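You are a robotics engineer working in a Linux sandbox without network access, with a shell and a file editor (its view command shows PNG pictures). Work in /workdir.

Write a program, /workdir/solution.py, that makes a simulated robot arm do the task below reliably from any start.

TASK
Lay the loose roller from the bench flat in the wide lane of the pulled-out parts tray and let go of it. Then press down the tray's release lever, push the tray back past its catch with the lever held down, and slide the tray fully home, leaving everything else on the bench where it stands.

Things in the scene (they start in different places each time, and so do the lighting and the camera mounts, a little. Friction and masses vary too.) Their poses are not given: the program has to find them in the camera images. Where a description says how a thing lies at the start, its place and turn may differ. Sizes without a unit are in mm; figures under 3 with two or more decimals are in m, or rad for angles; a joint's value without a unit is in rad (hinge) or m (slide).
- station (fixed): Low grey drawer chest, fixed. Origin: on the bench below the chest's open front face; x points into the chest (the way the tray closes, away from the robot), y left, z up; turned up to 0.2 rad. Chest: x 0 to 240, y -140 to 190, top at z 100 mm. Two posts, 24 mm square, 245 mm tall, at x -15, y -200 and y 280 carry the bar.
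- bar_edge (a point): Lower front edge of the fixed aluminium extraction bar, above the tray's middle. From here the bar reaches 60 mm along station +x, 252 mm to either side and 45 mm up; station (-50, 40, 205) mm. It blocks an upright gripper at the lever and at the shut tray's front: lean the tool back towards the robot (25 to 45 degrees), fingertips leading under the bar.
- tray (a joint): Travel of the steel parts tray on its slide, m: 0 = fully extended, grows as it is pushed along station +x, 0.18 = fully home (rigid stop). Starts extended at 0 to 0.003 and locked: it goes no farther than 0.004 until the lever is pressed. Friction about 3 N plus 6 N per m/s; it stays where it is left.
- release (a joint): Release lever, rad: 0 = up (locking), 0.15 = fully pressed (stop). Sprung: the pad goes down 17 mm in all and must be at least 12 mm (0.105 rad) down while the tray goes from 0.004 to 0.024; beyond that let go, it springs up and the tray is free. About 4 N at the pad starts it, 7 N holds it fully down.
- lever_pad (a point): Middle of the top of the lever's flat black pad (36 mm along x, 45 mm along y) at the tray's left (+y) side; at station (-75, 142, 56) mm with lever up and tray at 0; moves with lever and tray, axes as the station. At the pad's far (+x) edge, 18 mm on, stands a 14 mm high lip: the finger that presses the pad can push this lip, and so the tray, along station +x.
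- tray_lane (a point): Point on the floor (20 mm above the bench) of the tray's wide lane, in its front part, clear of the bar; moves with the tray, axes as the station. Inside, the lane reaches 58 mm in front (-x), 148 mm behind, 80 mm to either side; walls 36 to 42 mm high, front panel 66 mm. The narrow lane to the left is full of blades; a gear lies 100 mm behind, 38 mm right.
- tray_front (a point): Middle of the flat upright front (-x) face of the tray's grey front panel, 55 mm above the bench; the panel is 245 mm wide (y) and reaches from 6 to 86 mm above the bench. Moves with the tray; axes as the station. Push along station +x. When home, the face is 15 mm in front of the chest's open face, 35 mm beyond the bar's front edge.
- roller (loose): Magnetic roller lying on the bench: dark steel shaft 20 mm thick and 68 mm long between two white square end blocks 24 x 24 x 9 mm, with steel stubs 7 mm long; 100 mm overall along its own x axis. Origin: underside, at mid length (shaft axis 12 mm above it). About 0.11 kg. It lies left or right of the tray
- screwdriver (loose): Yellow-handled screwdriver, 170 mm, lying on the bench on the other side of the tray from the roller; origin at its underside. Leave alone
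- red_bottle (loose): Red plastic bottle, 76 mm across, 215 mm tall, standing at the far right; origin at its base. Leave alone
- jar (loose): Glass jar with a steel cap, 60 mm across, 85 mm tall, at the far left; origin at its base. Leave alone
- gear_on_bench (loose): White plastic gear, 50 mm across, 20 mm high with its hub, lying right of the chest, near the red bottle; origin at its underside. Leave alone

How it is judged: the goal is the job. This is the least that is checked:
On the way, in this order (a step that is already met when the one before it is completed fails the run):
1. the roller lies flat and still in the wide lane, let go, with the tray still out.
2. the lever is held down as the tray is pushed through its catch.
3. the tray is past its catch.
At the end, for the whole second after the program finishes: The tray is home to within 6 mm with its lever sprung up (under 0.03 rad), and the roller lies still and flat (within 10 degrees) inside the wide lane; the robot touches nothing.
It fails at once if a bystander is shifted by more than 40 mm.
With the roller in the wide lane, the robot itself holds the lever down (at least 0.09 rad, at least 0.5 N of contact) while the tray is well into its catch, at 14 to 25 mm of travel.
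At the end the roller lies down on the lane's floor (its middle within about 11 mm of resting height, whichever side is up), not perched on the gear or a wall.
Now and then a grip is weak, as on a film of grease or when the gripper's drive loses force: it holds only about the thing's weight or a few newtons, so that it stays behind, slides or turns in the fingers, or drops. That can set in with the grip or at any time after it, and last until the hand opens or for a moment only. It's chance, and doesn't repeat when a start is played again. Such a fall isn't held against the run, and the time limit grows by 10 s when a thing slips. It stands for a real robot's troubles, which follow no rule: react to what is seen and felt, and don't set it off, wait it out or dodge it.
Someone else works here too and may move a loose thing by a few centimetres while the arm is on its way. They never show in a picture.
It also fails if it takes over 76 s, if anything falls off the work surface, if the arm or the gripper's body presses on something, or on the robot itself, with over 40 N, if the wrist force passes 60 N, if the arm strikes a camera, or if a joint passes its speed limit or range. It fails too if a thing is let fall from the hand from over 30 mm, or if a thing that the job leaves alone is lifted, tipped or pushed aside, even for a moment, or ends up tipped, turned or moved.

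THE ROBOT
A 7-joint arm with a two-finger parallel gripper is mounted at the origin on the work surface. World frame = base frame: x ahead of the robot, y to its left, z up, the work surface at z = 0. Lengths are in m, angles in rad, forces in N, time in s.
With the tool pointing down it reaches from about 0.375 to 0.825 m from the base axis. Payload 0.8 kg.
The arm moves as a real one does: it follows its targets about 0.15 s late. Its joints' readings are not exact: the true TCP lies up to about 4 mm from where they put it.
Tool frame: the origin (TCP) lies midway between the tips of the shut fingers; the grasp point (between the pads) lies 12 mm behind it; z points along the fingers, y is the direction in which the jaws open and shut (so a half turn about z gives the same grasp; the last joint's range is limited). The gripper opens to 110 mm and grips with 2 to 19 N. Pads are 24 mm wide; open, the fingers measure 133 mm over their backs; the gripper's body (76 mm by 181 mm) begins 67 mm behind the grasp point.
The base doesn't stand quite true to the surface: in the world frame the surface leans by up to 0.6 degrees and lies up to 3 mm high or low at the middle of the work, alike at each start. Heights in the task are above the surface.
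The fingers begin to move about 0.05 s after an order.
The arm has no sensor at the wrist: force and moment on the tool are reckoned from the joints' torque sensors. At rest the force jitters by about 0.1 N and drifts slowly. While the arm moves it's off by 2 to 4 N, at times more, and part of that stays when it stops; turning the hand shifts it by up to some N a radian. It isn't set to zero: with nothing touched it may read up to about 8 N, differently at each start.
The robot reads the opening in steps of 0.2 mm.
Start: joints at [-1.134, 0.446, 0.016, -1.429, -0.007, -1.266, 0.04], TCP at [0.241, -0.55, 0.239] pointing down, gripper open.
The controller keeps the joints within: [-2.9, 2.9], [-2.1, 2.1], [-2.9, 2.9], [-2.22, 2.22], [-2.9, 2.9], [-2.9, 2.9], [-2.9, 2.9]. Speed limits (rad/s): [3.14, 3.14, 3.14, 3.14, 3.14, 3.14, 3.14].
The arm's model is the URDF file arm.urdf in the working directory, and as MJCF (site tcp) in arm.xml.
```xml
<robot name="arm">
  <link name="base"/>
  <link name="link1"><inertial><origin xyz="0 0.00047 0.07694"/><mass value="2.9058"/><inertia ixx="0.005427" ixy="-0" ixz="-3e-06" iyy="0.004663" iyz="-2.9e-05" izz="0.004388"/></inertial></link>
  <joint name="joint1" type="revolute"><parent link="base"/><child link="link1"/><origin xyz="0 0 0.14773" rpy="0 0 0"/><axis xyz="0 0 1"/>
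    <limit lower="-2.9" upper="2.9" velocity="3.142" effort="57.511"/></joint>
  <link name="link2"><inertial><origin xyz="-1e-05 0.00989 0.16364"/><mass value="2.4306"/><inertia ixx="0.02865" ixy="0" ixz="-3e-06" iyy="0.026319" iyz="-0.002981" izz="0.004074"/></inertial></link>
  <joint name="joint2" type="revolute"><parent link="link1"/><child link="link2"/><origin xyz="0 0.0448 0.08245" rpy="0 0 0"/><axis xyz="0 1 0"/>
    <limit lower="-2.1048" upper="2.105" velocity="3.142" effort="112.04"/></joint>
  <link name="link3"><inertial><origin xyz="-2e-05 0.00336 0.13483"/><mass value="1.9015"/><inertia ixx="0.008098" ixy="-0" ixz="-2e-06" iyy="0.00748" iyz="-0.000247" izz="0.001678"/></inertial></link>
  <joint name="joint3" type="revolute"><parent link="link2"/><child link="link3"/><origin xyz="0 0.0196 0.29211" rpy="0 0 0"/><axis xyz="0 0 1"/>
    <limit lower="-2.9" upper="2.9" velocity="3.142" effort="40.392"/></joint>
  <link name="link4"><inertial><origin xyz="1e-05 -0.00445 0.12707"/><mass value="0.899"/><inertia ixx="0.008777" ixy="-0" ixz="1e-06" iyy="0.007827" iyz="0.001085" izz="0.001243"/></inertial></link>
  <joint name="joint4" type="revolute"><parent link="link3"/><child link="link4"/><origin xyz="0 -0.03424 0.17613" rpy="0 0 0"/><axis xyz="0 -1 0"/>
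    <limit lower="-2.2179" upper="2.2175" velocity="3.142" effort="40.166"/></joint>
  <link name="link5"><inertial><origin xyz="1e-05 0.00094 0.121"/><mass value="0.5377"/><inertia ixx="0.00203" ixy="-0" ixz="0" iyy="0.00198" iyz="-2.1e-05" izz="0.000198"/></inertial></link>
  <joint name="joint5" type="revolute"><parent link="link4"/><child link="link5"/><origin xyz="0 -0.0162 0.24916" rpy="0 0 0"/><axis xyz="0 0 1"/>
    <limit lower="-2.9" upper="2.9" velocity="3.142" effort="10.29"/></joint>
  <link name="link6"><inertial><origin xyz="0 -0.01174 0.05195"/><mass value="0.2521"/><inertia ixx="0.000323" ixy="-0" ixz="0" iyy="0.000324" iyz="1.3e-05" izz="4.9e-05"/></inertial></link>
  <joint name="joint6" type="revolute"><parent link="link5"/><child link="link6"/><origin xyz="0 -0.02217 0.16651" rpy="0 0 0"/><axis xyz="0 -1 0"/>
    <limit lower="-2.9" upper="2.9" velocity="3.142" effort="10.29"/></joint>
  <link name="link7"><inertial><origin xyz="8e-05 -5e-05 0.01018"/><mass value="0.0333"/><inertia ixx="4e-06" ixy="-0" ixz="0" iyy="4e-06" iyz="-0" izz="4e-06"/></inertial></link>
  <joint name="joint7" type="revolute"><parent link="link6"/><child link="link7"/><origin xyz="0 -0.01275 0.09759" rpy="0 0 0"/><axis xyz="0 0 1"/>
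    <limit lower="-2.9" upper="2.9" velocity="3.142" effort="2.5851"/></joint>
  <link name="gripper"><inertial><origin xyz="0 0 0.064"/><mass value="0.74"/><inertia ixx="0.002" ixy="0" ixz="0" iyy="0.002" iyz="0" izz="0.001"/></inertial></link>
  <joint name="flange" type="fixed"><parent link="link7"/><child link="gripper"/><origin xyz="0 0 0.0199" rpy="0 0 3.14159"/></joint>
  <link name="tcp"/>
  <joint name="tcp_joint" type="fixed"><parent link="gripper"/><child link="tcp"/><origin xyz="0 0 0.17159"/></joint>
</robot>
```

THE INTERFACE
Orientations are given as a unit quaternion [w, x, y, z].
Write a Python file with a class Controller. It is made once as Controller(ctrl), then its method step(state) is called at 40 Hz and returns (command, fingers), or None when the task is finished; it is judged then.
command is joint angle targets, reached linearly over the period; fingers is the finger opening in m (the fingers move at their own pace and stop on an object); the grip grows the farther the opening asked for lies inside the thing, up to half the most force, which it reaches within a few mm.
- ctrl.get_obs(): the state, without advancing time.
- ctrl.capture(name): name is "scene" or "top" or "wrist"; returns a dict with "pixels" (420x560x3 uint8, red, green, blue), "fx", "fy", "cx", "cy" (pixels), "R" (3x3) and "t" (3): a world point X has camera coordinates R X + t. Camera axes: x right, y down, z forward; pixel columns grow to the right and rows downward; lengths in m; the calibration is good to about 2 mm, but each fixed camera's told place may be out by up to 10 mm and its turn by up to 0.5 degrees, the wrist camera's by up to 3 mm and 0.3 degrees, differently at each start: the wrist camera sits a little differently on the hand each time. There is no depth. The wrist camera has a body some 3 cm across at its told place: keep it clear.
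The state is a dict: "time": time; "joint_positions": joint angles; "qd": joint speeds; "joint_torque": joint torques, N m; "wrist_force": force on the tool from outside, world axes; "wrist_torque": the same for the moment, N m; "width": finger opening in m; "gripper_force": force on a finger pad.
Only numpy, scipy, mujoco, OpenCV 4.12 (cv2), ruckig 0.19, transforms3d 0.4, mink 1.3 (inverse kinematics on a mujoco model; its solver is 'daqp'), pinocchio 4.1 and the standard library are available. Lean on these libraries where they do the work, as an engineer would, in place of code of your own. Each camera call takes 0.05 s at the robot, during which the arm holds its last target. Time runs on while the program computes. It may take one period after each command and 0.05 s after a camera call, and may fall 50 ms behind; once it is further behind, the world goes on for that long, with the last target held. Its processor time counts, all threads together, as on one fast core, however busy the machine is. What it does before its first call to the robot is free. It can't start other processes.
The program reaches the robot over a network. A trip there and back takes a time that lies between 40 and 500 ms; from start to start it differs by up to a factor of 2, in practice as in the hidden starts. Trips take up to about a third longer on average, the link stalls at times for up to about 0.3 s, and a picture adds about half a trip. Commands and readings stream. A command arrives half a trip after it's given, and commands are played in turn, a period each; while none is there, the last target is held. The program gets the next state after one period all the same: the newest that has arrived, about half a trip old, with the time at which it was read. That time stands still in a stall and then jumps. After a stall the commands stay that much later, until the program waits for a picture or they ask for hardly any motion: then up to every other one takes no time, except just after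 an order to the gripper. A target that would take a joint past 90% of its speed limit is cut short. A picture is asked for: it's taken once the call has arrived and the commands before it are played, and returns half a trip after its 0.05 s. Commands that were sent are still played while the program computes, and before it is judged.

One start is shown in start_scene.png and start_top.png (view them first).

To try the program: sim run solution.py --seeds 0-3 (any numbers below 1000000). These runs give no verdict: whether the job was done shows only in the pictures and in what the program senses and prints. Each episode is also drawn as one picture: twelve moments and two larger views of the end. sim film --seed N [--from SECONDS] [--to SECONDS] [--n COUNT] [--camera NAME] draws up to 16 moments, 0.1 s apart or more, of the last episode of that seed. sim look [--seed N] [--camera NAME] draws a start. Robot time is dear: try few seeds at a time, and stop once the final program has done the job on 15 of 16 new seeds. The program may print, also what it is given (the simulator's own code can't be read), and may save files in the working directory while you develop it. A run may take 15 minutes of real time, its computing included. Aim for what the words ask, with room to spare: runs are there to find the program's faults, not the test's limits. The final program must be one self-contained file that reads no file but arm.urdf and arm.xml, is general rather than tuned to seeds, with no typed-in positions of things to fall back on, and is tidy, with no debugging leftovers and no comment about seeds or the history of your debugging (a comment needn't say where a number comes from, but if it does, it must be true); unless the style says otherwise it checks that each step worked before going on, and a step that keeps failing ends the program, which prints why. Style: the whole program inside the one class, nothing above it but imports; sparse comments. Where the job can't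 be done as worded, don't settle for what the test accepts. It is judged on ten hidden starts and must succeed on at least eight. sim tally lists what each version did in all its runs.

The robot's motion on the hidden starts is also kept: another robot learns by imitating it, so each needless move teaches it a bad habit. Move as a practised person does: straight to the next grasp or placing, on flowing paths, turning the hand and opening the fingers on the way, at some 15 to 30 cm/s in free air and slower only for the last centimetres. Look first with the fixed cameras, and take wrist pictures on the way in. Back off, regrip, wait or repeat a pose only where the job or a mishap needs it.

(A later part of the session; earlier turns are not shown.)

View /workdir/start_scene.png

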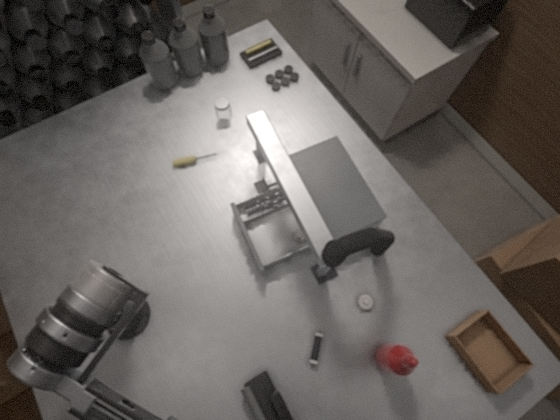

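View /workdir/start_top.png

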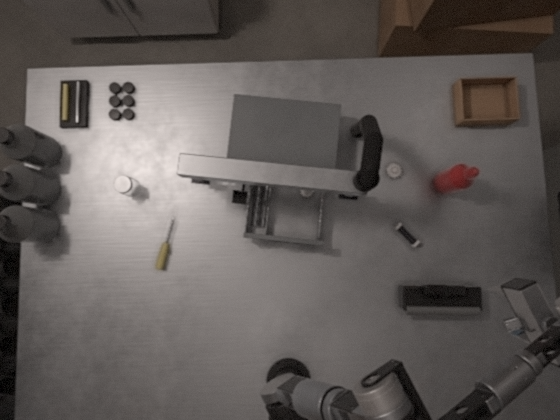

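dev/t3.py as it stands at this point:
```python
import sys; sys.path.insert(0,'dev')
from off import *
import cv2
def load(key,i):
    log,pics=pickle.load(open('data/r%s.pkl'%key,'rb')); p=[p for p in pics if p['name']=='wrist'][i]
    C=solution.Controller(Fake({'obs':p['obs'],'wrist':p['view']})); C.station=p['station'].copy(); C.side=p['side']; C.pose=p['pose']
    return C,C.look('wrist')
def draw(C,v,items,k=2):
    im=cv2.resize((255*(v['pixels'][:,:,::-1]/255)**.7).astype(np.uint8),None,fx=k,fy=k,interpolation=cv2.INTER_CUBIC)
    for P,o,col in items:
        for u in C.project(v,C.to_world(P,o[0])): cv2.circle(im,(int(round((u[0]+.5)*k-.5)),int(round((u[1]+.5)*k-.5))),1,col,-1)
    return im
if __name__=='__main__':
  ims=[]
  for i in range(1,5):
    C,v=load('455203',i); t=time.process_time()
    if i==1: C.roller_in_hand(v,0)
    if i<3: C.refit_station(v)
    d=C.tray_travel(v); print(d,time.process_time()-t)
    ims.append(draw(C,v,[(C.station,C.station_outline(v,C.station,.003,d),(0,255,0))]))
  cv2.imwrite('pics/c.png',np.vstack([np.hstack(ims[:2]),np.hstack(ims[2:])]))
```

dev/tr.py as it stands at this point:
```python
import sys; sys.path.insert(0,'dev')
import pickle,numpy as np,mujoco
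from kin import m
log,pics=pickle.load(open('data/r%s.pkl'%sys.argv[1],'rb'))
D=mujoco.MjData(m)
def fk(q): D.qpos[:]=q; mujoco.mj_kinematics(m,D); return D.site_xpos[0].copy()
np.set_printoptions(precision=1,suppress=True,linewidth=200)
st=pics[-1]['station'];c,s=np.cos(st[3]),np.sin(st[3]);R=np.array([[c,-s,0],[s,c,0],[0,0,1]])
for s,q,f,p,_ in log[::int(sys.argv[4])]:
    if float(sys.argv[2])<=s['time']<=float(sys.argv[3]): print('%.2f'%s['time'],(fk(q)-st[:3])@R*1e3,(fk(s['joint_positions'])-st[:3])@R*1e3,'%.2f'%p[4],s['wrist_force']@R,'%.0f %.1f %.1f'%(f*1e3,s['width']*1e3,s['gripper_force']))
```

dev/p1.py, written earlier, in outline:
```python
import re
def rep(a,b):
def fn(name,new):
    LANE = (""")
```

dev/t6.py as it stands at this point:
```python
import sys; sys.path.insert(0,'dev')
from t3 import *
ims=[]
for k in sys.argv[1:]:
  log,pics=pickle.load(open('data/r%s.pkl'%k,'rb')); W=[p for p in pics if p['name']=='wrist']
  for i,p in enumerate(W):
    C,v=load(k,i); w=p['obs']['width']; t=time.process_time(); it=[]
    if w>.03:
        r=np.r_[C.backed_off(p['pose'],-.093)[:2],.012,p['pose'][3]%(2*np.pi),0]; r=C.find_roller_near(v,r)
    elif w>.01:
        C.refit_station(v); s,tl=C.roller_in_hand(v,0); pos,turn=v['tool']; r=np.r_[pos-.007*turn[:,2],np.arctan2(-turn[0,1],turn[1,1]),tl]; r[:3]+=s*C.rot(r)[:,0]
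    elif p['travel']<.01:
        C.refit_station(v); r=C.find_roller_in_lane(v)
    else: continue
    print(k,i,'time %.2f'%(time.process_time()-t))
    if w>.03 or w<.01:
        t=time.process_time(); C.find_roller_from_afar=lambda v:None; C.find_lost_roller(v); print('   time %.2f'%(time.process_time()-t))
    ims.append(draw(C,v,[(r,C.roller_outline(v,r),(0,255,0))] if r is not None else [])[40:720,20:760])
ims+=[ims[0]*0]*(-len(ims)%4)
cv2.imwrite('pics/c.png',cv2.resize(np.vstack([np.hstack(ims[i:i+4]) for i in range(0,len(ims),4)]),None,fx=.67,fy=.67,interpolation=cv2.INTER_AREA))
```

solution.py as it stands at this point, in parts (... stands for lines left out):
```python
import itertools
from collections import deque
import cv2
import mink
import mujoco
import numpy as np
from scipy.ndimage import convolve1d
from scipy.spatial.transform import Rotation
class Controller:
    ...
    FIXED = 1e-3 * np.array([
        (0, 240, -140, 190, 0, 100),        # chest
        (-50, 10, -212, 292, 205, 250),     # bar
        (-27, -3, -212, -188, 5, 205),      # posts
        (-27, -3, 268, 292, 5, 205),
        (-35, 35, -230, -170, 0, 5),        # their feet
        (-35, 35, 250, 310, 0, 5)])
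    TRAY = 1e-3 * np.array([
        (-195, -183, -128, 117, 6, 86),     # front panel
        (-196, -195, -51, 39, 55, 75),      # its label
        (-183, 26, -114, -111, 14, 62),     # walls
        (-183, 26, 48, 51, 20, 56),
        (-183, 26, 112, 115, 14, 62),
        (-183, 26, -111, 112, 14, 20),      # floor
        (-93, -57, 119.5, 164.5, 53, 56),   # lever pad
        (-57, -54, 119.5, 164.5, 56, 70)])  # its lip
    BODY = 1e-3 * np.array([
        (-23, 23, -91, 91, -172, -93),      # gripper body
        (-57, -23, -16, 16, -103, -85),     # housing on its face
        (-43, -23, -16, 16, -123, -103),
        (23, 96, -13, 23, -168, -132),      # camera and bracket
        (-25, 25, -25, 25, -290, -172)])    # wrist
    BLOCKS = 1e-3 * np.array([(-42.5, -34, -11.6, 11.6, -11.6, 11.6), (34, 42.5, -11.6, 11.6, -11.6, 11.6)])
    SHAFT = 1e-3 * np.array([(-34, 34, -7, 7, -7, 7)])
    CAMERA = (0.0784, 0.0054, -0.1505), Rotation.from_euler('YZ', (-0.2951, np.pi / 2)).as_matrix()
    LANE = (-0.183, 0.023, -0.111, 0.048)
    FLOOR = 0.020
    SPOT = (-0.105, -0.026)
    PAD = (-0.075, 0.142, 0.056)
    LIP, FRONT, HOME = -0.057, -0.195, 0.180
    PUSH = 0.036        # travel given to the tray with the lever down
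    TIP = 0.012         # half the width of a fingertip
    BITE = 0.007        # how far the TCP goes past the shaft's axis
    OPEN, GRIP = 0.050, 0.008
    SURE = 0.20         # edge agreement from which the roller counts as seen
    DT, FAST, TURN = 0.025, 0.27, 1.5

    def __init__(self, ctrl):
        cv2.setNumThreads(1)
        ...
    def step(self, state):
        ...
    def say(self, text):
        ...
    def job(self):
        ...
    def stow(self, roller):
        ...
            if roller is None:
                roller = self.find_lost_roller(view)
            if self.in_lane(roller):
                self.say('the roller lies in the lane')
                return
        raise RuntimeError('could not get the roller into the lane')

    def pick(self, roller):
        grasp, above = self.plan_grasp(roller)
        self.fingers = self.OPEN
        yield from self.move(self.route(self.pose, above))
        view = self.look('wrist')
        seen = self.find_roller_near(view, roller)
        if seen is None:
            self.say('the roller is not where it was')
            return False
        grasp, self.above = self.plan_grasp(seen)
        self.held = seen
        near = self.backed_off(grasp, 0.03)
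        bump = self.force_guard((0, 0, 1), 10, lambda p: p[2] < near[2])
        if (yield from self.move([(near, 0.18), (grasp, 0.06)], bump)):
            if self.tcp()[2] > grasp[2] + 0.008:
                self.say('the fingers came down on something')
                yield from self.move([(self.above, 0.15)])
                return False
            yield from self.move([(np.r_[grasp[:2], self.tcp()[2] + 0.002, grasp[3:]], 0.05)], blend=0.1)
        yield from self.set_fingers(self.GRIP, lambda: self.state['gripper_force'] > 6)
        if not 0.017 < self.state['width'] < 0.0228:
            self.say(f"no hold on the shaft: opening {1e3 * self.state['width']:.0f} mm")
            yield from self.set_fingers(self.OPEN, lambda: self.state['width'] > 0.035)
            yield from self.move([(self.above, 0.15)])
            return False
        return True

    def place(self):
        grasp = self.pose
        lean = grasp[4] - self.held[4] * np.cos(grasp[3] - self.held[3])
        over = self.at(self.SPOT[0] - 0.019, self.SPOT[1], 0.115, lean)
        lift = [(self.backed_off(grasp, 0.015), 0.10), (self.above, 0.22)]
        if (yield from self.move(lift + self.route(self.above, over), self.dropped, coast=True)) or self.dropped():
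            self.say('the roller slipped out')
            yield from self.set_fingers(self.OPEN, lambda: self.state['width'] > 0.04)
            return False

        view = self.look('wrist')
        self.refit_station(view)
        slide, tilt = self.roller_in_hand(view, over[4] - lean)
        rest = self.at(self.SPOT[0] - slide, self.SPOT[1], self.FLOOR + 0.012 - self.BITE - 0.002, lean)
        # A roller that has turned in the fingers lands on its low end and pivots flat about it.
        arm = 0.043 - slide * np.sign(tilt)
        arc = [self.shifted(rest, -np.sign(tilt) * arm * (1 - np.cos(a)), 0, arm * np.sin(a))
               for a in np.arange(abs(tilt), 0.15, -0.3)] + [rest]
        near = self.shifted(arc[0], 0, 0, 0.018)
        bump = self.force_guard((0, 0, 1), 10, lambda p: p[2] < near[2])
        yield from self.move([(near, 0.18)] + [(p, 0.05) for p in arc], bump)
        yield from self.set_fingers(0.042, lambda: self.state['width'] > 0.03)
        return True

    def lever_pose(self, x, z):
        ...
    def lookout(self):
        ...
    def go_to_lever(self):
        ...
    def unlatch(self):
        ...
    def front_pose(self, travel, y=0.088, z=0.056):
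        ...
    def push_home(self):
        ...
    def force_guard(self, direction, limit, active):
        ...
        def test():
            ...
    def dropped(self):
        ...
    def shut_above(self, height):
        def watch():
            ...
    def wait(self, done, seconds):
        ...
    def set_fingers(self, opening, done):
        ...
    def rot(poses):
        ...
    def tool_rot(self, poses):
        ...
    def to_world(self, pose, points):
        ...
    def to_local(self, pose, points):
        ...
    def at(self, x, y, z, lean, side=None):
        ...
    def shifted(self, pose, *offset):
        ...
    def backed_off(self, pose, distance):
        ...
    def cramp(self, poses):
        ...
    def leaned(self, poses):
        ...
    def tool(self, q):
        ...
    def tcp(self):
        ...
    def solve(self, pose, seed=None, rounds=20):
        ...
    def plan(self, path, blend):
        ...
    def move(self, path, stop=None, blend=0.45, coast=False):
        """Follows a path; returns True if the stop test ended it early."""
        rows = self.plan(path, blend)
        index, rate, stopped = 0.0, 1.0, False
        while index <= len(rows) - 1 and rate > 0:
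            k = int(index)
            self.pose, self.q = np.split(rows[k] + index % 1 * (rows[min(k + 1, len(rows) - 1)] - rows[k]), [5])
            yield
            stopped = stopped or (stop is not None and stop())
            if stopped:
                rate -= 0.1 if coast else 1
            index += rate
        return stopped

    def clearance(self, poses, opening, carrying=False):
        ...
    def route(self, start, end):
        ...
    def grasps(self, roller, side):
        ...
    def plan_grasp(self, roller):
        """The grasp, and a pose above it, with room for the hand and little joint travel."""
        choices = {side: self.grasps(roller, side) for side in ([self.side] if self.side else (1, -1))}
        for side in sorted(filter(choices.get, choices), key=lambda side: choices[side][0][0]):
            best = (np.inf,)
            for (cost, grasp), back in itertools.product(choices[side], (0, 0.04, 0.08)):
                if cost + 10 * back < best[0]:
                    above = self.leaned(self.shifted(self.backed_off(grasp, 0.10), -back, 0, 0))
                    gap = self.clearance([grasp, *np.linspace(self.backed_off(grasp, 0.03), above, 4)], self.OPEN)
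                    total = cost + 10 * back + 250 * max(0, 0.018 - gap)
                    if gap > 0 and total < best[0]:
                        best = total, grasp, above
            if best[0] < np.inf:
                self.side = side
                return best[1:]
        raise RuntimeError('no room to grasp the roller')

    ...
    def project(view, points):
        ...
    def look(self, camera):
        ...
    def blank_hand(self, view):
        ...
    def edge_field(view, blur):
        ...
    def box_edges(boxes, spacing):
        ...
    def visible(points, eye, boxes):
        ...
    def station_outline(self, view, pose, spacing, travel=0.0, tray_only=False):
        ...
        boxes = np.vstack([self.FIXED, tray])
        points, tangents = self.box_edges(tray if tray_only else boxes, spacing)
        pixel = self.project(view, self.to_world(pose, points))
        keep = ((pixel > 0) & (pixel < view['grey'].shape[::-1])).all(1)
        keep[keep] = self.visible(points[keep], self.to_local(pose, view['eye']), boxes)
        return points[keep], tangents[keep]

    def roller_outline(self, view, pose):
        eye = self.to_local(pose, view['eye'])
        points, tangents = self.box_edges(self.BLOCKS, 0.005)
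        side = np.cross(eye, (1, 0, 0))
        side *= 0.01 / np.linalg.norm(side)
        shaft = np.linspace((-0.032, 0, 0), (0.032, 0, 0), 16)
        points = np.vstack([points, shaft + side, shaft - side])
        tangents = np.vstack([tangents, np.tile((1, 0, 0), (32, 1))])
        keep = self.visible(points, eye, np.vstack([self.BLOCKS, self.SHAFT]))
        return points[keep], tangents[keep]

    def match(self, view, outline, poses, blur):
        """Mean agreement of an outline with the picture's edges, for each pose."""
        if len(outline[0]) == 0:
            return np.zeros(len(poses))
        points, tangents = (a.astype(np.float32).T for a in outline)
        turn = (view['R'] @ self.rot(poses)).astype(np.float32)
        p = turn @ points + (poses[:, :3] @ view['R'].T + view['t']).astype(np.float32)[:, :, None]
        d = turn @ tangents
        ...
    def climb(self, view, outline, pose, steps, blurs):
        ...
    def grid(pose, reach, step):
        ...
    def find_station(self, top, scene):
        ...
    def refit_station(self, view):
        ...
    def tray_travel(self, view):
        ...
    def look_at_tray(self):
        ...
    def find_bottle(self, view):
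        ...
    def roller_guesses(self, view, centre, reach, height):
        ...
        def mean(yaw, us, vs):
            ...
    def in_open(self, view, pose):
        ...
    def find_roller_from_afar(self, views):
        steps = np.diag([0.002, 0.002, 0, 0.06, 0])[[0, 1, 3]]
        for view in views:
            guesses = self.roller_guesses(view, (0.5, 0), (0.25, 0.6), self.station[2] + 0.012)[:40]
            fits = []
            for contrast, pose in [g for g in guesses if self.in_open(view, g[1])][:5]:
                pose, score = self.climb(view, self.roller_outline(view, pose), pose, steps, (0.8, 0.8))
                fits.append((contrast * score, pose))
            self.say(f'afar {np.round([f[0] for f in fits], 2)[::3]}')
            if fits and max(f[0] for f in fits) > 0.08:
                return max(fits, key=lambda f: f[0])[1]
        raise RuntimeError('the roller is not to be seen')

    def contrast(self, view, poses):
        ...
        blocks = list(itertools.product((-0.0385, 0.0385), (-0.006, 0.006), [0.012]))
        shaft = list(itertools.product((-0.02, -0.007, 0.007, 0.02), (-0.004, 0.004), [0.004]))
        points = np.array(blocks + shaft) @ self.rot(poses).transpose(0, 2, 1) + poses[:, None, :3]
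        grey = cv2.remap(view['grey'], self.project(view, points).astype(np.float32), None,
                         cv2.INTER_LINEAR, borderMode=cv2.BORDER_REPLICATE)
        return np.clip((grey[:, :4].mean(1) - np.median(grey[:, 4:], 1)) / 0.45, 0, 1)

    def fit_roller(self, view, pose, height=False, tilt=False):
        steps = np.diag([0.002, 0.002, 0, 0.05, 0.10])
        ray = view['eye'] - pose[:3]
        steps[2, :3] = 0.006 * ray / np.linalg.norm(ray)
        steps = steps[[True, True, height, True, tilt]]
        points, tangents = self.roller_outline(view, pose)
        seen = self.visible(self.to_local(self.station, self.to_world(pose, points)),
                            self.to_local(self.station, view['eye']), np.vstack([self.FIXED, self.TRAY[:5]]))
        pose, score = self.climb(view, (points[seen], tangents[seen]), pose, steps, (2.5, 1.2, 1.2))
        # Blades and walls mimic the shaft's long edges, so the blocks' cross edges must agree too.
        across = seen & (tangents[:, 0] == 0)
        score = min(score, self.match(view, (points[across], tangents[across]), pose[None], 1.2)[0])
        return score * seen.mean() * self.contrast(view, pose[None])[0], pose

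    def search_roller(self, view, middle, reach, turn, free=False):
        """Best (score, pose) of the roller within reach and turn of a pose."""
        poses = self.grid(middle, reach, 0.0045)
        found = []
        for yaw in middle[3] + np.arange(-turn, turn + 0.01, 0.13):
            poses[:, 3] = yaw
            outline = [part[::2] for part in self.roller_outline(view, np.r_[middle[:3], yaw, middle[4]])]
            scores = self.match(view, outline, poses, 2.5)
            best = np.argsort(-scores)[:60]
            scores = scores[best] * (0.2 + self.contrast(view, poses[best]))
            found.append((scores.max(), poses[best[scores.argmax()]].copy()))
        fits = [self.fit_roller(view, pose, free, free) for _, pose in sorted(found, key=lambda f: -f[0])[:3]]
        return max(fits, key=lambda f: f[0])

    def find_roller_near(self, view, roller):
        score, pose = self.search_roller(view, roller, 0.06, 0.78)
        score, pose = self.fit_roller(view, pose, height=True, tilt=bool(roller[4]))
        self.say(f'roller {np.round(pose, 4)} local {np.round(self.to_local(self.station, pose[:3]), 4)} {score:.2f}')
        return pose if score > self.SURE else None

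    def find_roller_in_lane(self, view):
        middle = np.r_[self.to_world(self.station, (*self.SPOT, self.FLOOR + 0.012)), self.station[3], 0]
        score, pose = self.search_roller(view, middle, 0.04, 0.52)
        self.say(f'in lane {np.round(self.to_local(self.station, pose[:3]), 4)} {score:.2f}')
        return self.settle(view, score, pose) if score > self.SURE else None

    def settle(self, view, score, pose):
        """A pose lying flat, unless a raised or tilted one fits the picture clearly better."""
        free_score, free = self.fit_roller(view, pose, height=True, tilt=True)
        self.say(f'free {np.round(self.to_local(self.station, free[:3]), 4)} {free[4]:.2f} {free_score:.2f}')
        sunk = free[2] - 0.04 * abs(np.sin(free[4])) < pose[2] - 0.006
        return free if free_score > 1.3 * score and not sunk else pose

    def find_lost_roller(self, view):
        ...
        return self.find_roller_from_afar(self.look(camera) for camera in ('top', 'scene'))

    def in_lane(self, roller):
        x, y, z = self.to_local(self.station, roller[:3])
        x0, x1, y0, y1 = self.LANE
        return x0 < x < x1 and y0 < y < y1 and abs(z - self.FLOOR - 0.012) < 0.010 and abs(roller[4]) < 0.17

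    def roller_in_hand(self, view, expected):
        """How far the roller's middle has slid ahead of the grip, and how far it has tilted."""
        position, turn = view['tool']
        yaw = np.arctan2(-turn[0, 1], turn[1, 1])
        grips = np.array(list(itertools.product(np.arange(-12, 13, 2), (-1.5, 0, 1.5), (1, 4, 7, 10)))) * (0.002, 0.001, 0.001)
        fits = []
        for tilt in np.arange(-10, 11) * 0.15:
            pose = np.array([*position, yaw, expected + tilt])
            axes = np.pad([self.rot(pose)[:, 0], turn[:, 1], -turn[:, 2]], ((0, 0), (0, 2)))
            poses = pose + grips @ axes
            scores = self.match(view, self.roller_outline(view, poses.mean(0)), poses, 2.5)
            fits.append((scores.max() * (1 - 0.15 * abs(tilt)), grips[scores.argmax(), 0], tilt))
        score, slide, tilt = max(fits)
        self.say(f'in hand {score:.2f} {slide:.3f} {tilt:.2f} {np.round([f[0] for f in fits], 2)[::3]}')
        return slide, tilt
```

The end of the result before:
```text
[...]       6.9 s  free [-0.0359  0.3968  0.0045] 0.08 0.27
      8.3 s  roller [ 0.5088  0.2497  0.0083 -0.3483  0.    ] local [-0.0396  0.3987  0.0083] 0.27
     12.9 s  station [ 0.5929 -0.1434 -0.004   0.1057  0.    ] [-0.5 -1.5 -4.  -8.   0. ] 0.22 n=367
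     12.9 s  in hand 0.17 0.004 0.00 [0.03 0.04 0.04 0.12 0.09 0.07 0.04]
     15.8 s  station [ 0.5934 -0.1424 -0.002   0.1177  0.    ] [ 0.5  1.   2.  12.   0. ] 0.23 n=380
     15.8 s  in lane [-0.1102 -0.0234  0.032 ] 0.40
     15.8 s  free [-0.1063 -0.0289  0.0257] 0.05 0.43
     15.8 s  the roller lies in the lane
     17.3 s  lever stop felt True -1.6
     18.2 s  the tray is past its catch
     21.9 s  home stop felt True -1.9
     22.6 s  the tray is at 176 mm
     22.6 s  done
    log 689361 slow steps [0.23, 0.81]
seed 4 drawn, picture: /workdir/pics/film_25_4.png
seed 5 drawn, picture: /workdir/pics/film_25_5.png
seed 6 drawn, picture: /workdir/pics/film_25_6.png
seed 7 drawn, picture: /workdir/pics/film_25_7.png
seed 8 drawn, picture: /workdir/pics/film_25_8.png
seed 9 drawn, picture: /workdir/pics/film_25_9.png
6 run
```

```bash
cd /workdir; cat > dev/t7.py <<'E'
import sys; sys.path.insert(0,'dev')
from t3 import *
ims=[]
for k,i in [('458984',0),('458984',1),('458984',2),('689361',0),('616873',0),('616873',1)]:
    C,v=load(k,i); ims.append(draw(C,v,[],3)[300:1100,450:1150])
cv2.imwrite('pics/c.png',np.vstack([np.hstack(ims[:3]),np.hstack(ims[3:])]))
E
python dev/t7.py; python dev/tr.py 689361 5 6.2 3; sim film --seed 5 --from 2.2 --to 3.6 --n 4 --camera wrist
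```

View /workdir/pics/c.png

```text
5.01 [-41.2 401.8  26.9] [-36.6 411.7  57.3] 0.28 [-7.3 -0.4 -1.4] 50 50.0 0.0
5.08 [-40.4 401.   21.8] [-38.4 409.1  45.6] 0.28 [-5.3  0.6 -1.8] 50 50.0 0.0
5.16 [-39.3 400.4  17.5] [-39.6 406.8  35.8] 0.28 [-7.8 -1.4 -3.7] 50 50.0 0.0
5.23 [-38.2 399.9  13.1] [-40.  404.6  28.4] 0.28 [-5.6 -0.  -2.2] 50 50.0 0.0
5.31 [-37.1 399.3   8.9] [-39.5 402.9  22.8] 0.28 [-6.9 -1.1 -3. ] 50 50.0 0.0
5.38 [-36.2 398.9   5.4] [-38.7 401.9  18.2] 0.28 [-4.8 -2.  -3.3] 50 50.0 0.0
5.46 [-35.6 398.5   3.2] [-38.1 401.3  13.7] 0.28 [-5.6 -2.5 -2.5] 50 50.0 0.0
5.53 [-35.4 398.4   2.2] [-37.8 400.7   9.3] 0.28 [-7.4 -2.2 -2.7] 50 50.0 0.0
5.61 [-35.3 398.4   2. ] [-37.7 400.3   5.7] 0.28 [-7.7  1.  -1.4] 50 50.0 0.0
5.68 [-35.3 398.4   2. ] [-37.5 400.    3.4] 0.28 [-9.4  0.5 10.1] 50 50.0 6.1
5.76 [-35.4 398.4   2.2] [-37.5 400.    3.4] 0.28 [-12.1   1.1  14.4] 50 50.0 8.2
5.83 [-35.8 398.7   4. ] [-37.3 400.1   3.3] 0.28 [-13.    0.4  13.3] 50 49.6 8.3
5.91 [-37.  399.3   8.8] [-37.2 400.1   3.4] 0.28 [-13.    0.3  12.8] 50 49.8 8.0
5.98 [-39.1 400.5  17. ] [-37.2 400.1   3.4] 0.28 [-12.9   0.7  12.8] 50 50.0 7.8
6.06 [-41.7 401.8  27.3] [-37.5 399.9   3.8] 0.28 [-6.2  0.1 -2.6] 50 50.0 0.2
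6.13 [-44.5 403.2  38.1] [-38.5 398.6   7.1] 0.28 [-6.7 -0.9 -2.2] 50 50.0 0.0
picture: /workdir/pics/part_1_5.png
```

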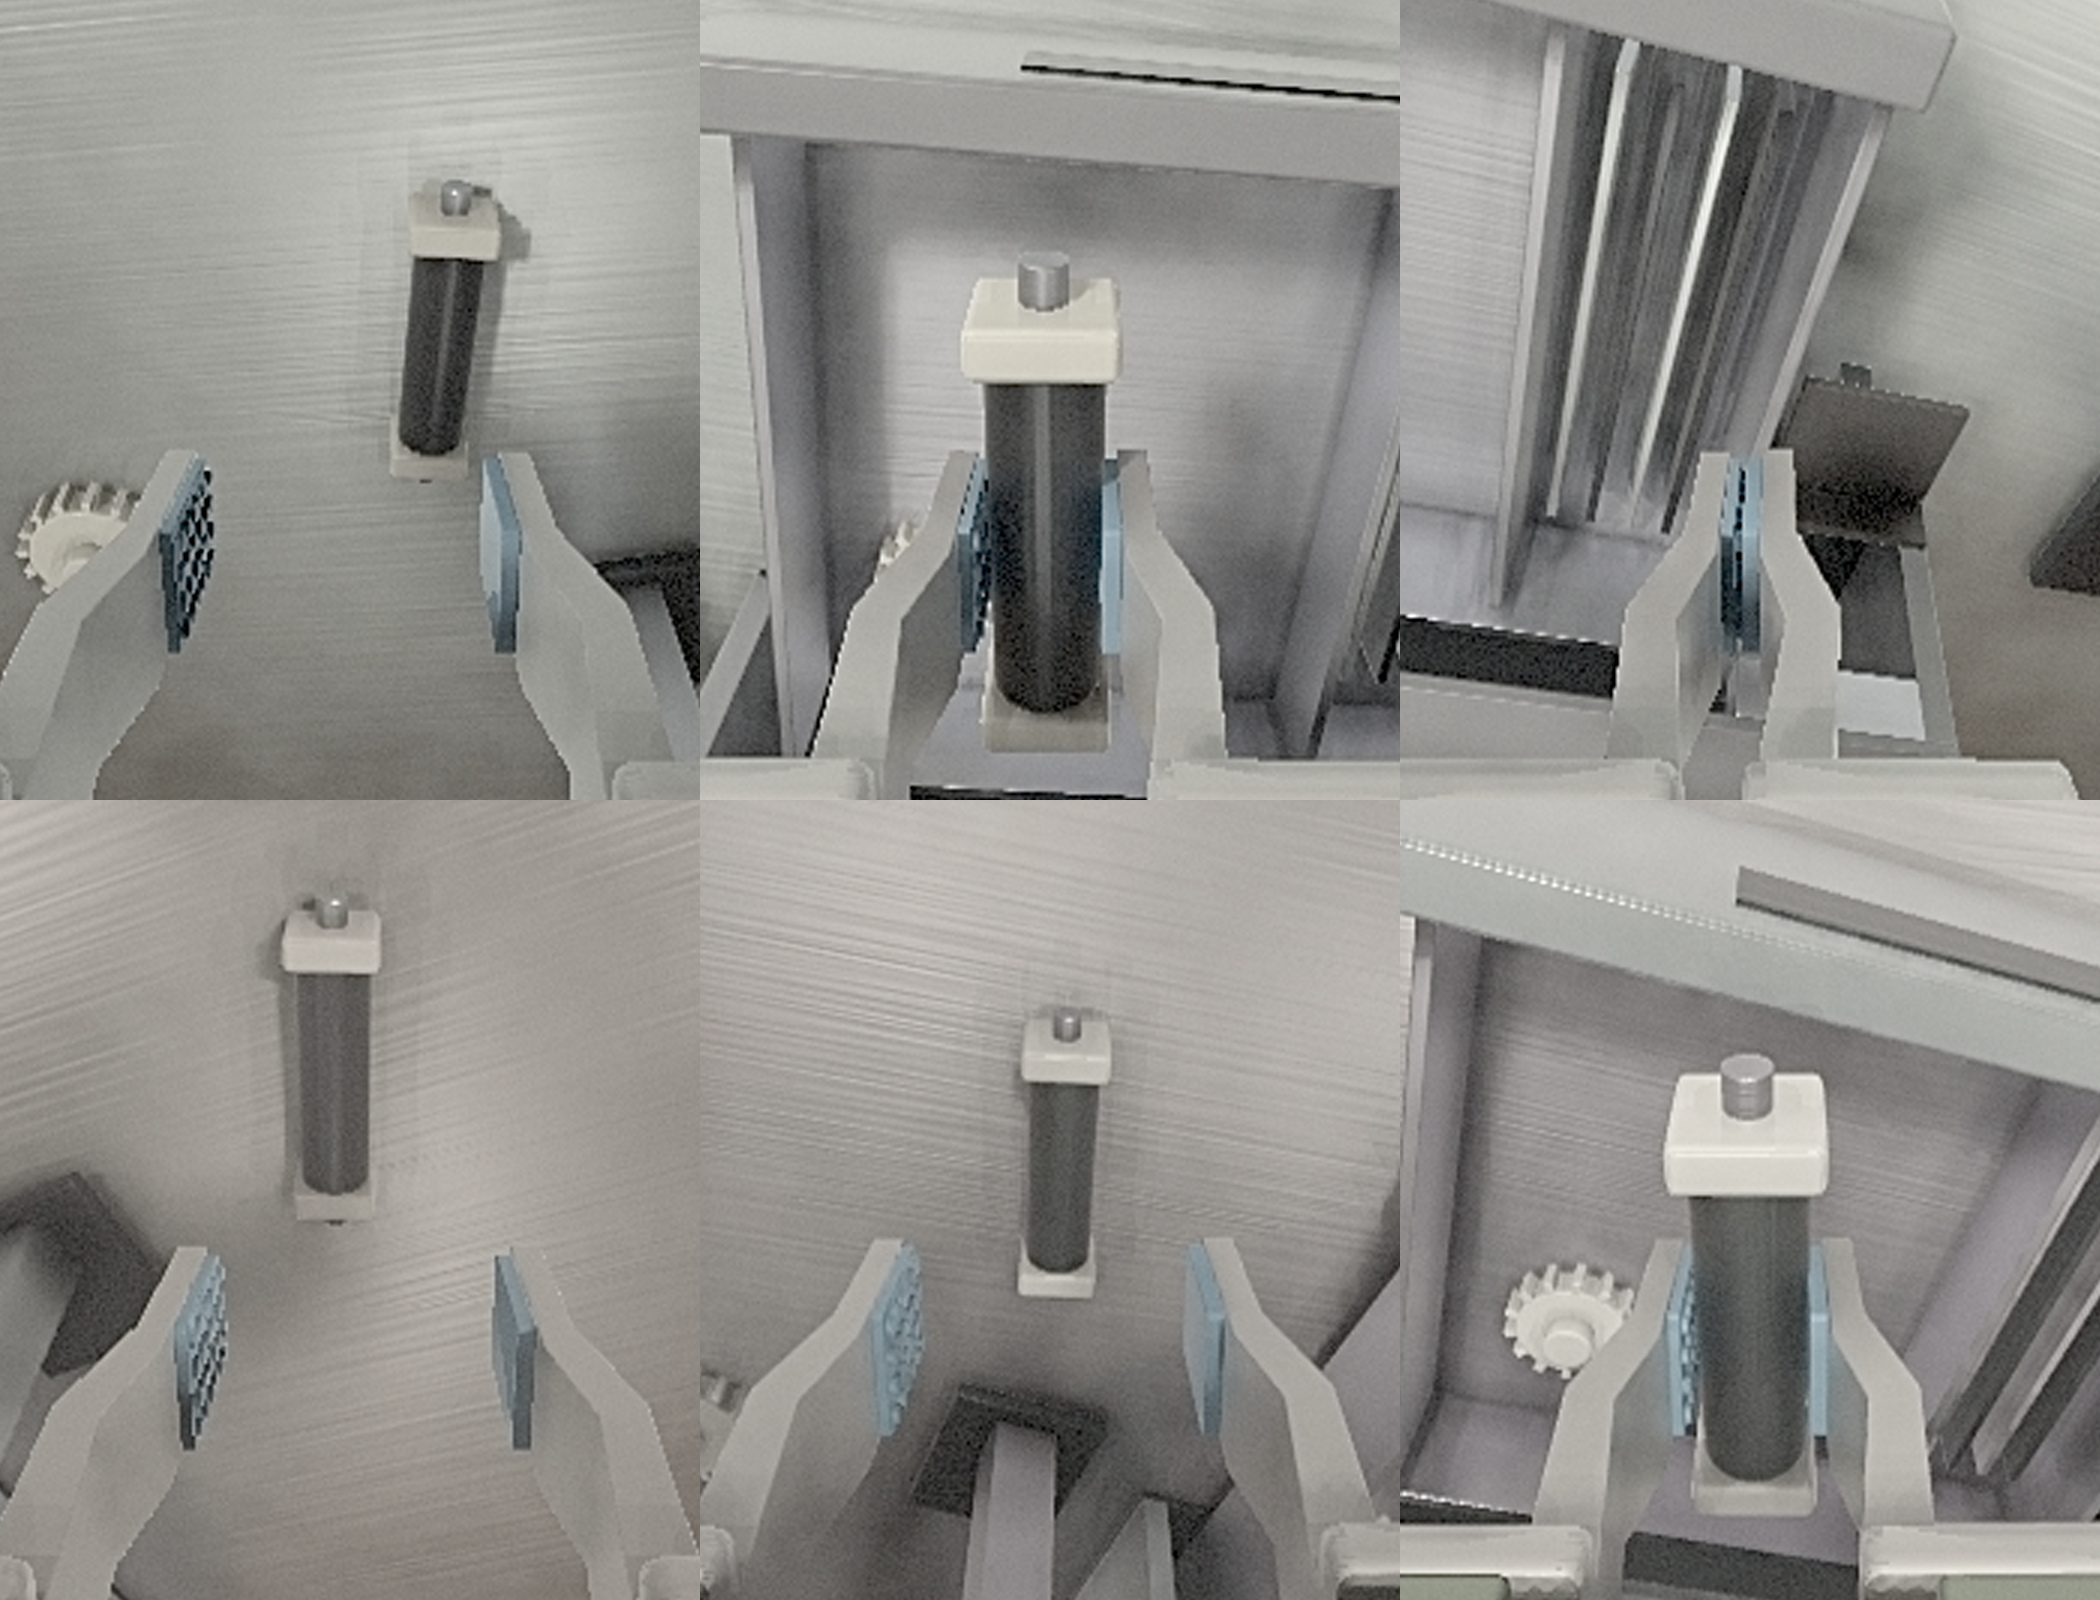

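```bash
cd /workdir; cat > dev/p10.py <<'E'
import sys; sys.path.insert(0,'dev')
import p1; from p1 import rep,fn
fn('roller_outline','''
    def roller_outline(self, view, pose):
        eye = self.to_local(pose, view['eye'])
        x, up = np.array([1.0, 0, 0]), eye * (0, 1, 1) / np.hypot(*eye[1:])
        side = np.cross(up, x)
        shaft = np.linspace(-0.032, 0.032, 16)[:, None] * x
        angle = np.linspace(-1.2, 1.2, 9)[:, None]
        rim, rim_tangents = np.cos(angle) * up + np.sin(angle) * side, np.cos(angle) * side - np.sin(angle) * up
        points, tangents = self.box_edges(self.BLOCKS, 0.005)
        points = np.vstack([points, *(part for k in (-1, 1) for part in (shaft + k * 0.01 * side, 0.01 * rim + k * 0.0335 * x))])
        tangents = np.vstack([tangents, *[np.tile(x, (16, 1)), rim_tangents] * 2])
        keep = self.visible(points, eye, np.vstack([self.BLOCKS, self.SHAFT]))
        return points[keep], tangents[keep]
''')
fn('fit_roller','''
    def fit_roller(self, view, pose, free=False):
        """Refines a pose to (score, pose); if free, its height and tilt too."""
        steps = np.diag([0.002, 0.002, 0, 0.05, 0.10])
        ray = view['eye'] - pose[:3]
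        steps[2, :3] = 0.006 * ray / np.linalg.norm(ray)
        points, tangents = self.roller_outline(view, pose)
        seen = self.visible(self.to_local(self.station, self.to_world(pose, points)),
                            self.to_local(self.station, view['eye']), np.vstack([self.FIXED, self.TRAY[:5]]))
        pose, score = self.climb(view, (points[seen], tangents[seen]), pose,
                                 steps if free else steps[[0, 1, 3]], (2.5, 1.2, 1.2))
        # Blades and walls mimic the shaft's long edges, so the cross edges must agree too.
        across = seen & (tangents[:, 0] == 0)
        score = min(score, self.match(view, (points[across], tangents[across]), pose[None], 1.2)[0])
        return score * seen.mean() * self.contrast(view, pose[None])[0], pose
''')
rep("self.fit_roller(view, pose, free, free)","self.fit_roller(view, pose, free)")
rep("self.fit_roller(view, pose, height=True, tilt=True)","self.fit_roller(view, pose, free=True)")
fn('find_roller_near','''
    def find_roller_near(self, view, roller):
        score, pose = self.search_roller(view, roller, 0.06, 0.78, free=self.perched(roller))
        self.say(f'roller {np.round(pose, 4)} local {np.round(self.to_local(self.station, pose[:3]), 4)} {score:.2f}')
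        return pose if score > self.SURE else None

    def perched(self, roller):
        return roller[2] - self.station[2] > 0.018
''')
rep("BITE = 0.007 ","BITE = 0.008 ")
fn('pick','''
    def pick(self, roller):
        grasp, above, self.fingers = self.plan_grasp(roller)
        yield from self.move(self.route(self.pose, above))
        roller = self.find_roller_near(self.look('wrist'), roller)
        if roller is None:
            self.say('the roller is not where it was')
            return False
        grasp, self.above, self.fingers = self.plan_grasp(roller)
        self.held = roller
        near = self.backed_off(grasp, 0.035 if self.perched(roller) else 0.025)
        bump = self.force_guard((0, 0, 1), 8, lambda p: p[2] < near[2] + 0.01)
        yield from self.move([(near, 0.18), (grasp, 0.025 if self.perched(roller) else 0.05)], bump)
        if self.pose[2] > grasp[2] + 0.008:
            self.say('the fingers came down on something')
        elif (yield from self.grip(bump)):
            return True
        yield from self.move([(self.backed_off(self.pose, 0.02), 0.10), (self.above, 0.18)])
        return False

    def grip(self, bump):
        def firm():
            return self.state['width'] < 0.0228 and self.state['gripper_force'] > 5

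        opening = self.fingers
        for _ in range(2):
            yield from self.set_fingers(self.GRIP, lambda: firm() or self.state['width'] < 0.015 or bump())
            if bump():
                yield from self.move([(np.r_[self.pose[:2], self.tcp()[2] + 0.002, self.pose[3:]], 0.05)], blend=0.1)
                yield from self.wait(firm, 1.0)
            on_shaft = 0.017 < self.state['width'] < 0.0228
            if on_shaft and firm():
                return True
            self.say('the grip is weak' if on_shaft else 'the fingers missed the shaft')
            yield from self.set_fingers(opening, lambda: self.state['width'] > opening - 0.006)
            if not on_shaft:
                break
        return False
''')
rep("""            if stopped:
                rate -= 0.1 if coast else 1
            index += rate
""","""            if stopped and not coast:
                # The targets run ahead of the arm: take them back to where it is.
                self.q = self.q + np.clip(self.state['joint_positions'] - self.q, -0.06, 0.06)
                self.pose = np.r_[self.tool(self.q)[0], self.pose[3:]]
                yield
                break
            rate -= 0.1 * stopped
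            index += rate
""")
rep('''"""Follows a path; returns True if the stop test ended it early."""''','''"""Follows a path; returns True if the stop test ended it, at once or coasting to rest."""''')
rep('''"""The grasp, and a pose above it, with room for the hand and little joint travel."""''','''"""The grasp, a pose above it and the opening, with room for the hand and little joint travel."""''')
rep("""            for (cost, grasp), back in itertools.product(choices[side], (0, 0.04, 0.08)):
                if cost + 10 * back < best[0]:
""","""            for (cost, grasp), back, opening in itertools.product(choices[side], (0, 0.04, 0.08), (self.OPEN, 0.034)):
                cost += 10 * back + 60 * (self.OPEN - opening)
                if cost < best[0]:
""")
rep("""above, 4)], self.OPEN)
                    total = cost + 10 * back + 250 * max(0, 0.018 - gap)
                    if gap > 0 and total < best[0]:
                        best = total, grasp, above
""","""above, 4)], opening)
                    cost += 250 * max(0, 0.018 - gap)
                    if gap > 0 and cost < best[0]:
                        best = cost, grasp, above, opening
""")
fn('roller_in_hand','''
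    def roller_in_hand(self, view, expected):
        """How far the roller's middle has slid ahead of the grip, and how far it has tilted."""
        position, turn = view['tool']
        yaw = np.arctan2(-turn[0, 1], turn[1, 1])
        grips = 1e-3 * np.array(list(itertools.product(range(-24, 25, 2), (-3, -1, 1, 3), (1, 4, 7, 10, 13))))
        fits = []
        for tilt in np.arange(-10, 11) * 0.15:
            pose = np.array([*position, yaw, expected + tilt])
            poses = pose + grips @ np.pad([self.rot(pose)[:, 0], turn[:, 1], -turn[:, 2]], ((0, 0), (0, 2)))
            scores = self.match(view, self.roller_outline(view, poses.mean(0)), poses, 1.6)
            scores = scores * np.where((tilt == 0) & (np.abs(grips[:, 0]) < 0.007), 1.25, 1)
            fits.append((scores.max(), grips[scores.argmax(), 0], tilt))
        score, slide, tilt = max(fits)
        self.say(f'in hand {score:.2f} {slide:.3f} {tilt:.2f} {np.round([f[0] for f in fits], 2)}')
        return slide, tilt
''')
rep("self.SPOT[0] - slide,","self.SPOT[0] - min(slide, 0.01),")
open('solution.py','w').write(p1.s)
E
python dev/p10.py; sed -i 's/r=C.find_roller_near(v,r)/r=C.find_roller_near(v,r); C.settle(v,1,r)/; s/if w>.03 or w<.01:/if w<.01:/' dev/t6.py; python dev/t6.py 494996 455203 459364 232242 616873 595856 521849 458984 689361| grep -v "station\|time" | sed 's/np.float..//g; s/array//g' | cut -c1-200
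```

```text
  4.5 s  roller [0.438 0.308 0.012 0.771 0.   ] local [-0.272  0.32   0.012] 0.36
  4.5 s  free [-0.27   0.323  0.007] 0.05 0.38
  8.8 s  in hand 0.22 0.000 0.00 [0.09 0.09 0.06 0.04 0.02 0.03 0.06 0.12 0.15 0.14 0.22 0.2  0.15 0.14 0.18 0.13 0.15 0.15 0.15 0.14 0.11]
 11.8 s  in lane [-0.113 -0.031  0.032] 0.40
 11.8 s  free [-0.111 -0.032  0.031] 0.05 0.42
 11.8 s  lost [((0.32), ([ 0.546, -0.076,  0.011,  0.057,  0.   ])), ((0.4), ([ 0.53 , -0.063,  0.031,  0.059,  0.   ])), ((0.14), ([ 0.588,  0.032,  0.046, -0.178, -0.275]))]
 11.8 s  free [-0.105 -0.036  0.022] 0.15 0.40
  2.7 s  roller [ 0.508 -0.292  0.012  0.035  0.   ] local [-0.206 -0.255  0.012] 0.36
  2.7 s  free [-0.202 -0.256  0.007] 0.05 0.36
  6.6 s  in hand 0.23 0.000 0.00 [0.13 0.12 0.12 0.05 0.01 0.   0.03 0.15 0.17 0.16 0.23 0.16 0.16 0.15 0.18 0.13 0.13 0.13 0.16 0.12 0.15]
  9.6 s  in lane [-0.116 -0.032  0.032] 0.38
  9.6 s  free [-0.108 -0.04   0.021] 0.10 0.42
  9.6 s  lost [((0.33), ([ 0.58 , -0.071,  0.012,  0.169,  0.   ])), ((0.37), ([ 0.559, -0.061,  0.032,  0.174,  0.   ])), ((0.18), ([ 0.57 ,  0.098,  0.072, -1.311, -0.125]))]
  9.6 s  free [-0.108 -0.04   0.021] 0.10 0.42
  4.7 s  roller [0.565 0.359 0.012 0.352 0.   ] local [-0.172  0.43   0.012] 0.34
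  4.7 s  free [-0.165  0.434  0.002] 0.10 0.36
  9.3 s  in hand 0.27 0.000 0.00 [0.07 0.06 0.06 0.11 0.05 0.07 0.05 0.07 0.15 0.17 0.27 0.15 0.13 0.1  0.11 0.09 0.1  0.09 0.09 0.1  0.07]
 12.3 s  in lane [-0.116 -0.028  0.032] 0.35
 12.3 s  free [-0.114 -0.029  0.03 ] 0.05 0.38
 12.3 s  lost [((0.16), ([ 0.567, -0.119,  0.01 ,  0.157,  0.   ])), ((0.35), ([ 0.55 , -0.101,  0.03 , -0.026,  0.   ])), ((0.15), ([ 0.548,  0.002,  0.047, -0.151,  0.1  ]))]
 12.3 s  free [-0.114 -0.03   0.03 ] 0.05 0.38
  4.7 s  roller [0.513 0.409 0.012 0.294 0.   ] local [-0.094  0.456  0.012] 0.35
  4.7 s  free [-0.094  0.456  0.013] 0.03 0.33
  4.9 s  roller [0.512 0.409 0.012 0.294 0.   ] local [-0.095  0.456  0.012] 0.39
  4.9 s  free [-0.097  0.455  0.016] 0.00 0.37
  5.7 s  roller [0.513 0.409 0.012 0.282 0.   ] local [-0.094  0.456  0.012] 0.42
  5.7 s  free [-0.096  0.456  0.015] 0.00 0.40
 10.4 s  in hand 0.27 0.000 0.00 [0.09 0.08 0.06 0.07 0.04 0.08 0.09 0.1  0.16 0.17 0.27 0.19 0.17 0.15 0.15 0.13 0.11 0.09 0.1  0.1  0.09]
 13.4 s  in lane [-0.113 -0.026  0.032] 0.38
 13.4 s  free [-0.108 -0.031  0.027] 0.05 0.41
 13.4 s  lost [((0.13), ([0.502, 0.03 , 0.011, 0.002, 0.   ])), ((0.38), ([ 0.513, -0.067,  0.031, -0.273,  0.   ])), ((0.18), ([ 0.515, -0.06 ,  0.026, -0.431,  0.3  ]))]
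 13.4 s  free [-0.109 -0.03   0.028] 0.05 0.41
  2.6 s  roller [ 0.502 -0.239  0.012  0.154  0.   ] local [-0.141 -0.229  0.012] 0.41
  2.6 s  free [-0.133 -0.227 -0.   ] 0.08 0.39
  6.7 s  in hand 0.30 -0.002 0.00 [0.09 0.04 0.05 0.07 0.04 0.11 0.05 0.09 0.16 0.16 0.3  0.17 0.15 0.14 0.13 0.11 0.1  0.11 0.1  0.1  0.09]
  9.6 s  in lane [-0.107 -0.027  0.032] 0.42
  9.6 s  free [-0.106 -0.028  0.03 ] 0.03 0.45
  9.6 s  lost [((0.32), ([ 0.598, -0.055,  0.008,  0.082,  0.   ])), ((0.42), ([ 0.581, -0.044,  0.028,  0.094,  0.   ])), ((0.27), ([ 0.571, -0.038,  0.038,  0.182,  0.125]))]
  9.6 s  free [-0.105 -0.029  0.029] 0.05 0.45
  3.2 s  roller [ 0.384 -0.263  0.012  5.73   0.   ] local [-0.27  -0.135  0.012] 0.39
  3.2 s  free [-0.266 -0.137  0.006] 0.08 0.39
  6.9 s  in hand 0.33 0.000 0.00 [0.08 0.06 0.08 0.01 0.03 0.03 0.07 0.1  0.17 0.17 0.33 0.2  0.16 0.13 0.15 0.12 0.13 0.11 0.12 0.12 0.11]
  9.9 s  in lane [-0.104 -0.026  0.032] 0.40
  9.9 s  free [-0.101 -0.028  0.029] 0.05 0.42
  9.9 s  lost [((0.32), ([ 0.578, -0.173,  0.012, -0.036,  0.   ])), ((0.4), ([ 0.558, -0.159,  0.032, -0.031,  0.   ])), ((0.42), ([ 0.56 , -0.16 ,  0.029, -0.011,  0.05 ]))]
  9.9 s  free [-0.101 -0.028  0.029] 0.05 0.42
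  2.5 s  roller [ 0.456 -0.257  0.012  0.182  0.   ] local [-0.154 -0.229  0.012] 0.36
  2.5 s  free [-0.151 -0.229  0.008] 0.08 0.37
  6.3 s  in hand 0.25 0.000 0.00 [ 0.07  0.08  0.08  0.04 -0.03  0.09  0.01  0.08  0.17  0.17  0.25  0.16  0.12  0.11  0.12  0.11  0.12  0.12  0.11  0.09  0.08]
  9.3 s  in lane [-0.101 -0.028  0.032] 0.35
  9.3 s  free [-0.098 -0.03   0.029] 0.05 0.40
  9.3 s  lost [((0.19), ([ 0.557, -0.078,  0.011,  0.237,  0.   ])), ((0.36), ([ 0.535, -0.061,  0.031,  0.072,  0.   ])), ((0.22), ([ 0.515, -0.046,  0.053,  0.069,  0.   ]))]
  9.3 s  free [-0.099 -0.029  0.03 ] 0.05 0.39
  3.1 s  roller [ 0.515 -0.214  0.012  6.139  0.   ] local [-0.152 -0.239  0.012] 0.33
  3.1 s  free [-0.144 -0.24   0.002] 0.10 0.34
  6.9 s  in hand 0.20 -0.002 0.00 [ 0.06  0.09 -0.01  0.    0.08  0.03  0.07  0.12  0.16  0.15  0.2   0.18  0.16  0.17  0.12  0.13  0.11  0.11  0.1   0.09  0.06]
 10.1 s  in lane [-0.128 -0.027  0.032] 0.31
 10.1 s  free [-0.124 -0.03   0.026] 0.08 0.31
 10.1 s  lost [((0.09), ([0.504, 0.133, 0.01 , 0.144, 0.   ])), ((0.3), ([0.513, 0.01 , 0.03 , 0.202, 0.   ])), ((0.18), ([0.494, 0.025, 0.048, 0.162, 0.2  ]))]
 10.1 s  free [-0.124 -0.03   0.026] 0.08 0.32
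  4.3 s  roller [0.508 0.251 0.012 5.932 0.   ] local [-0.04   0.4    0.012] 0.34
  4.3 s  free [-0.037  0.398  0.005] 0.05 0.35
  6.9 s  roller [0.508 0.25  0.012 5.924 0.   ] local [-0.041  0.399  0.012] 0.33
  6.9 s  free [-0.035  0.396  0.003] 0.10 0.32
  8.3 s  roller [0.508 0.25  0.012 5.935 0.   ] local [-0.04   0.399  0.012] 0.32
  8.3 s  free [-0.035  0.396  0.003] 0.08 0.32
 12.9 s  in hand 0.26 0.000 0.00 [ 0.06  0.04  0.04  0.06 -0.    0.05  0.06  0.07  0.15  0.15  0.26  0.15  0.14  0.1   0.11  0.11  0.09  0.08  0.08  0.07  0.05]
 15.8 s  in lane [-0.11  -0.023  0.032] 0.40
 15.8 s  free [-0.107 -0.028  0.027] 0.05 0.43
 15.8 s  lost [((0.11), ([ 0.573,  0.001,  0.01 , -1.696,  0.   ])), ((0.4), ([ 0.487, -0.178,  0.03 , -0.203,  0.   ])), ((0.13), ([ 0.607, -0.027,  0.026, -0.141,  0.475]))]
 15.8 s  free [-0.107 -0.028  0.027] 0.05 0.43
```

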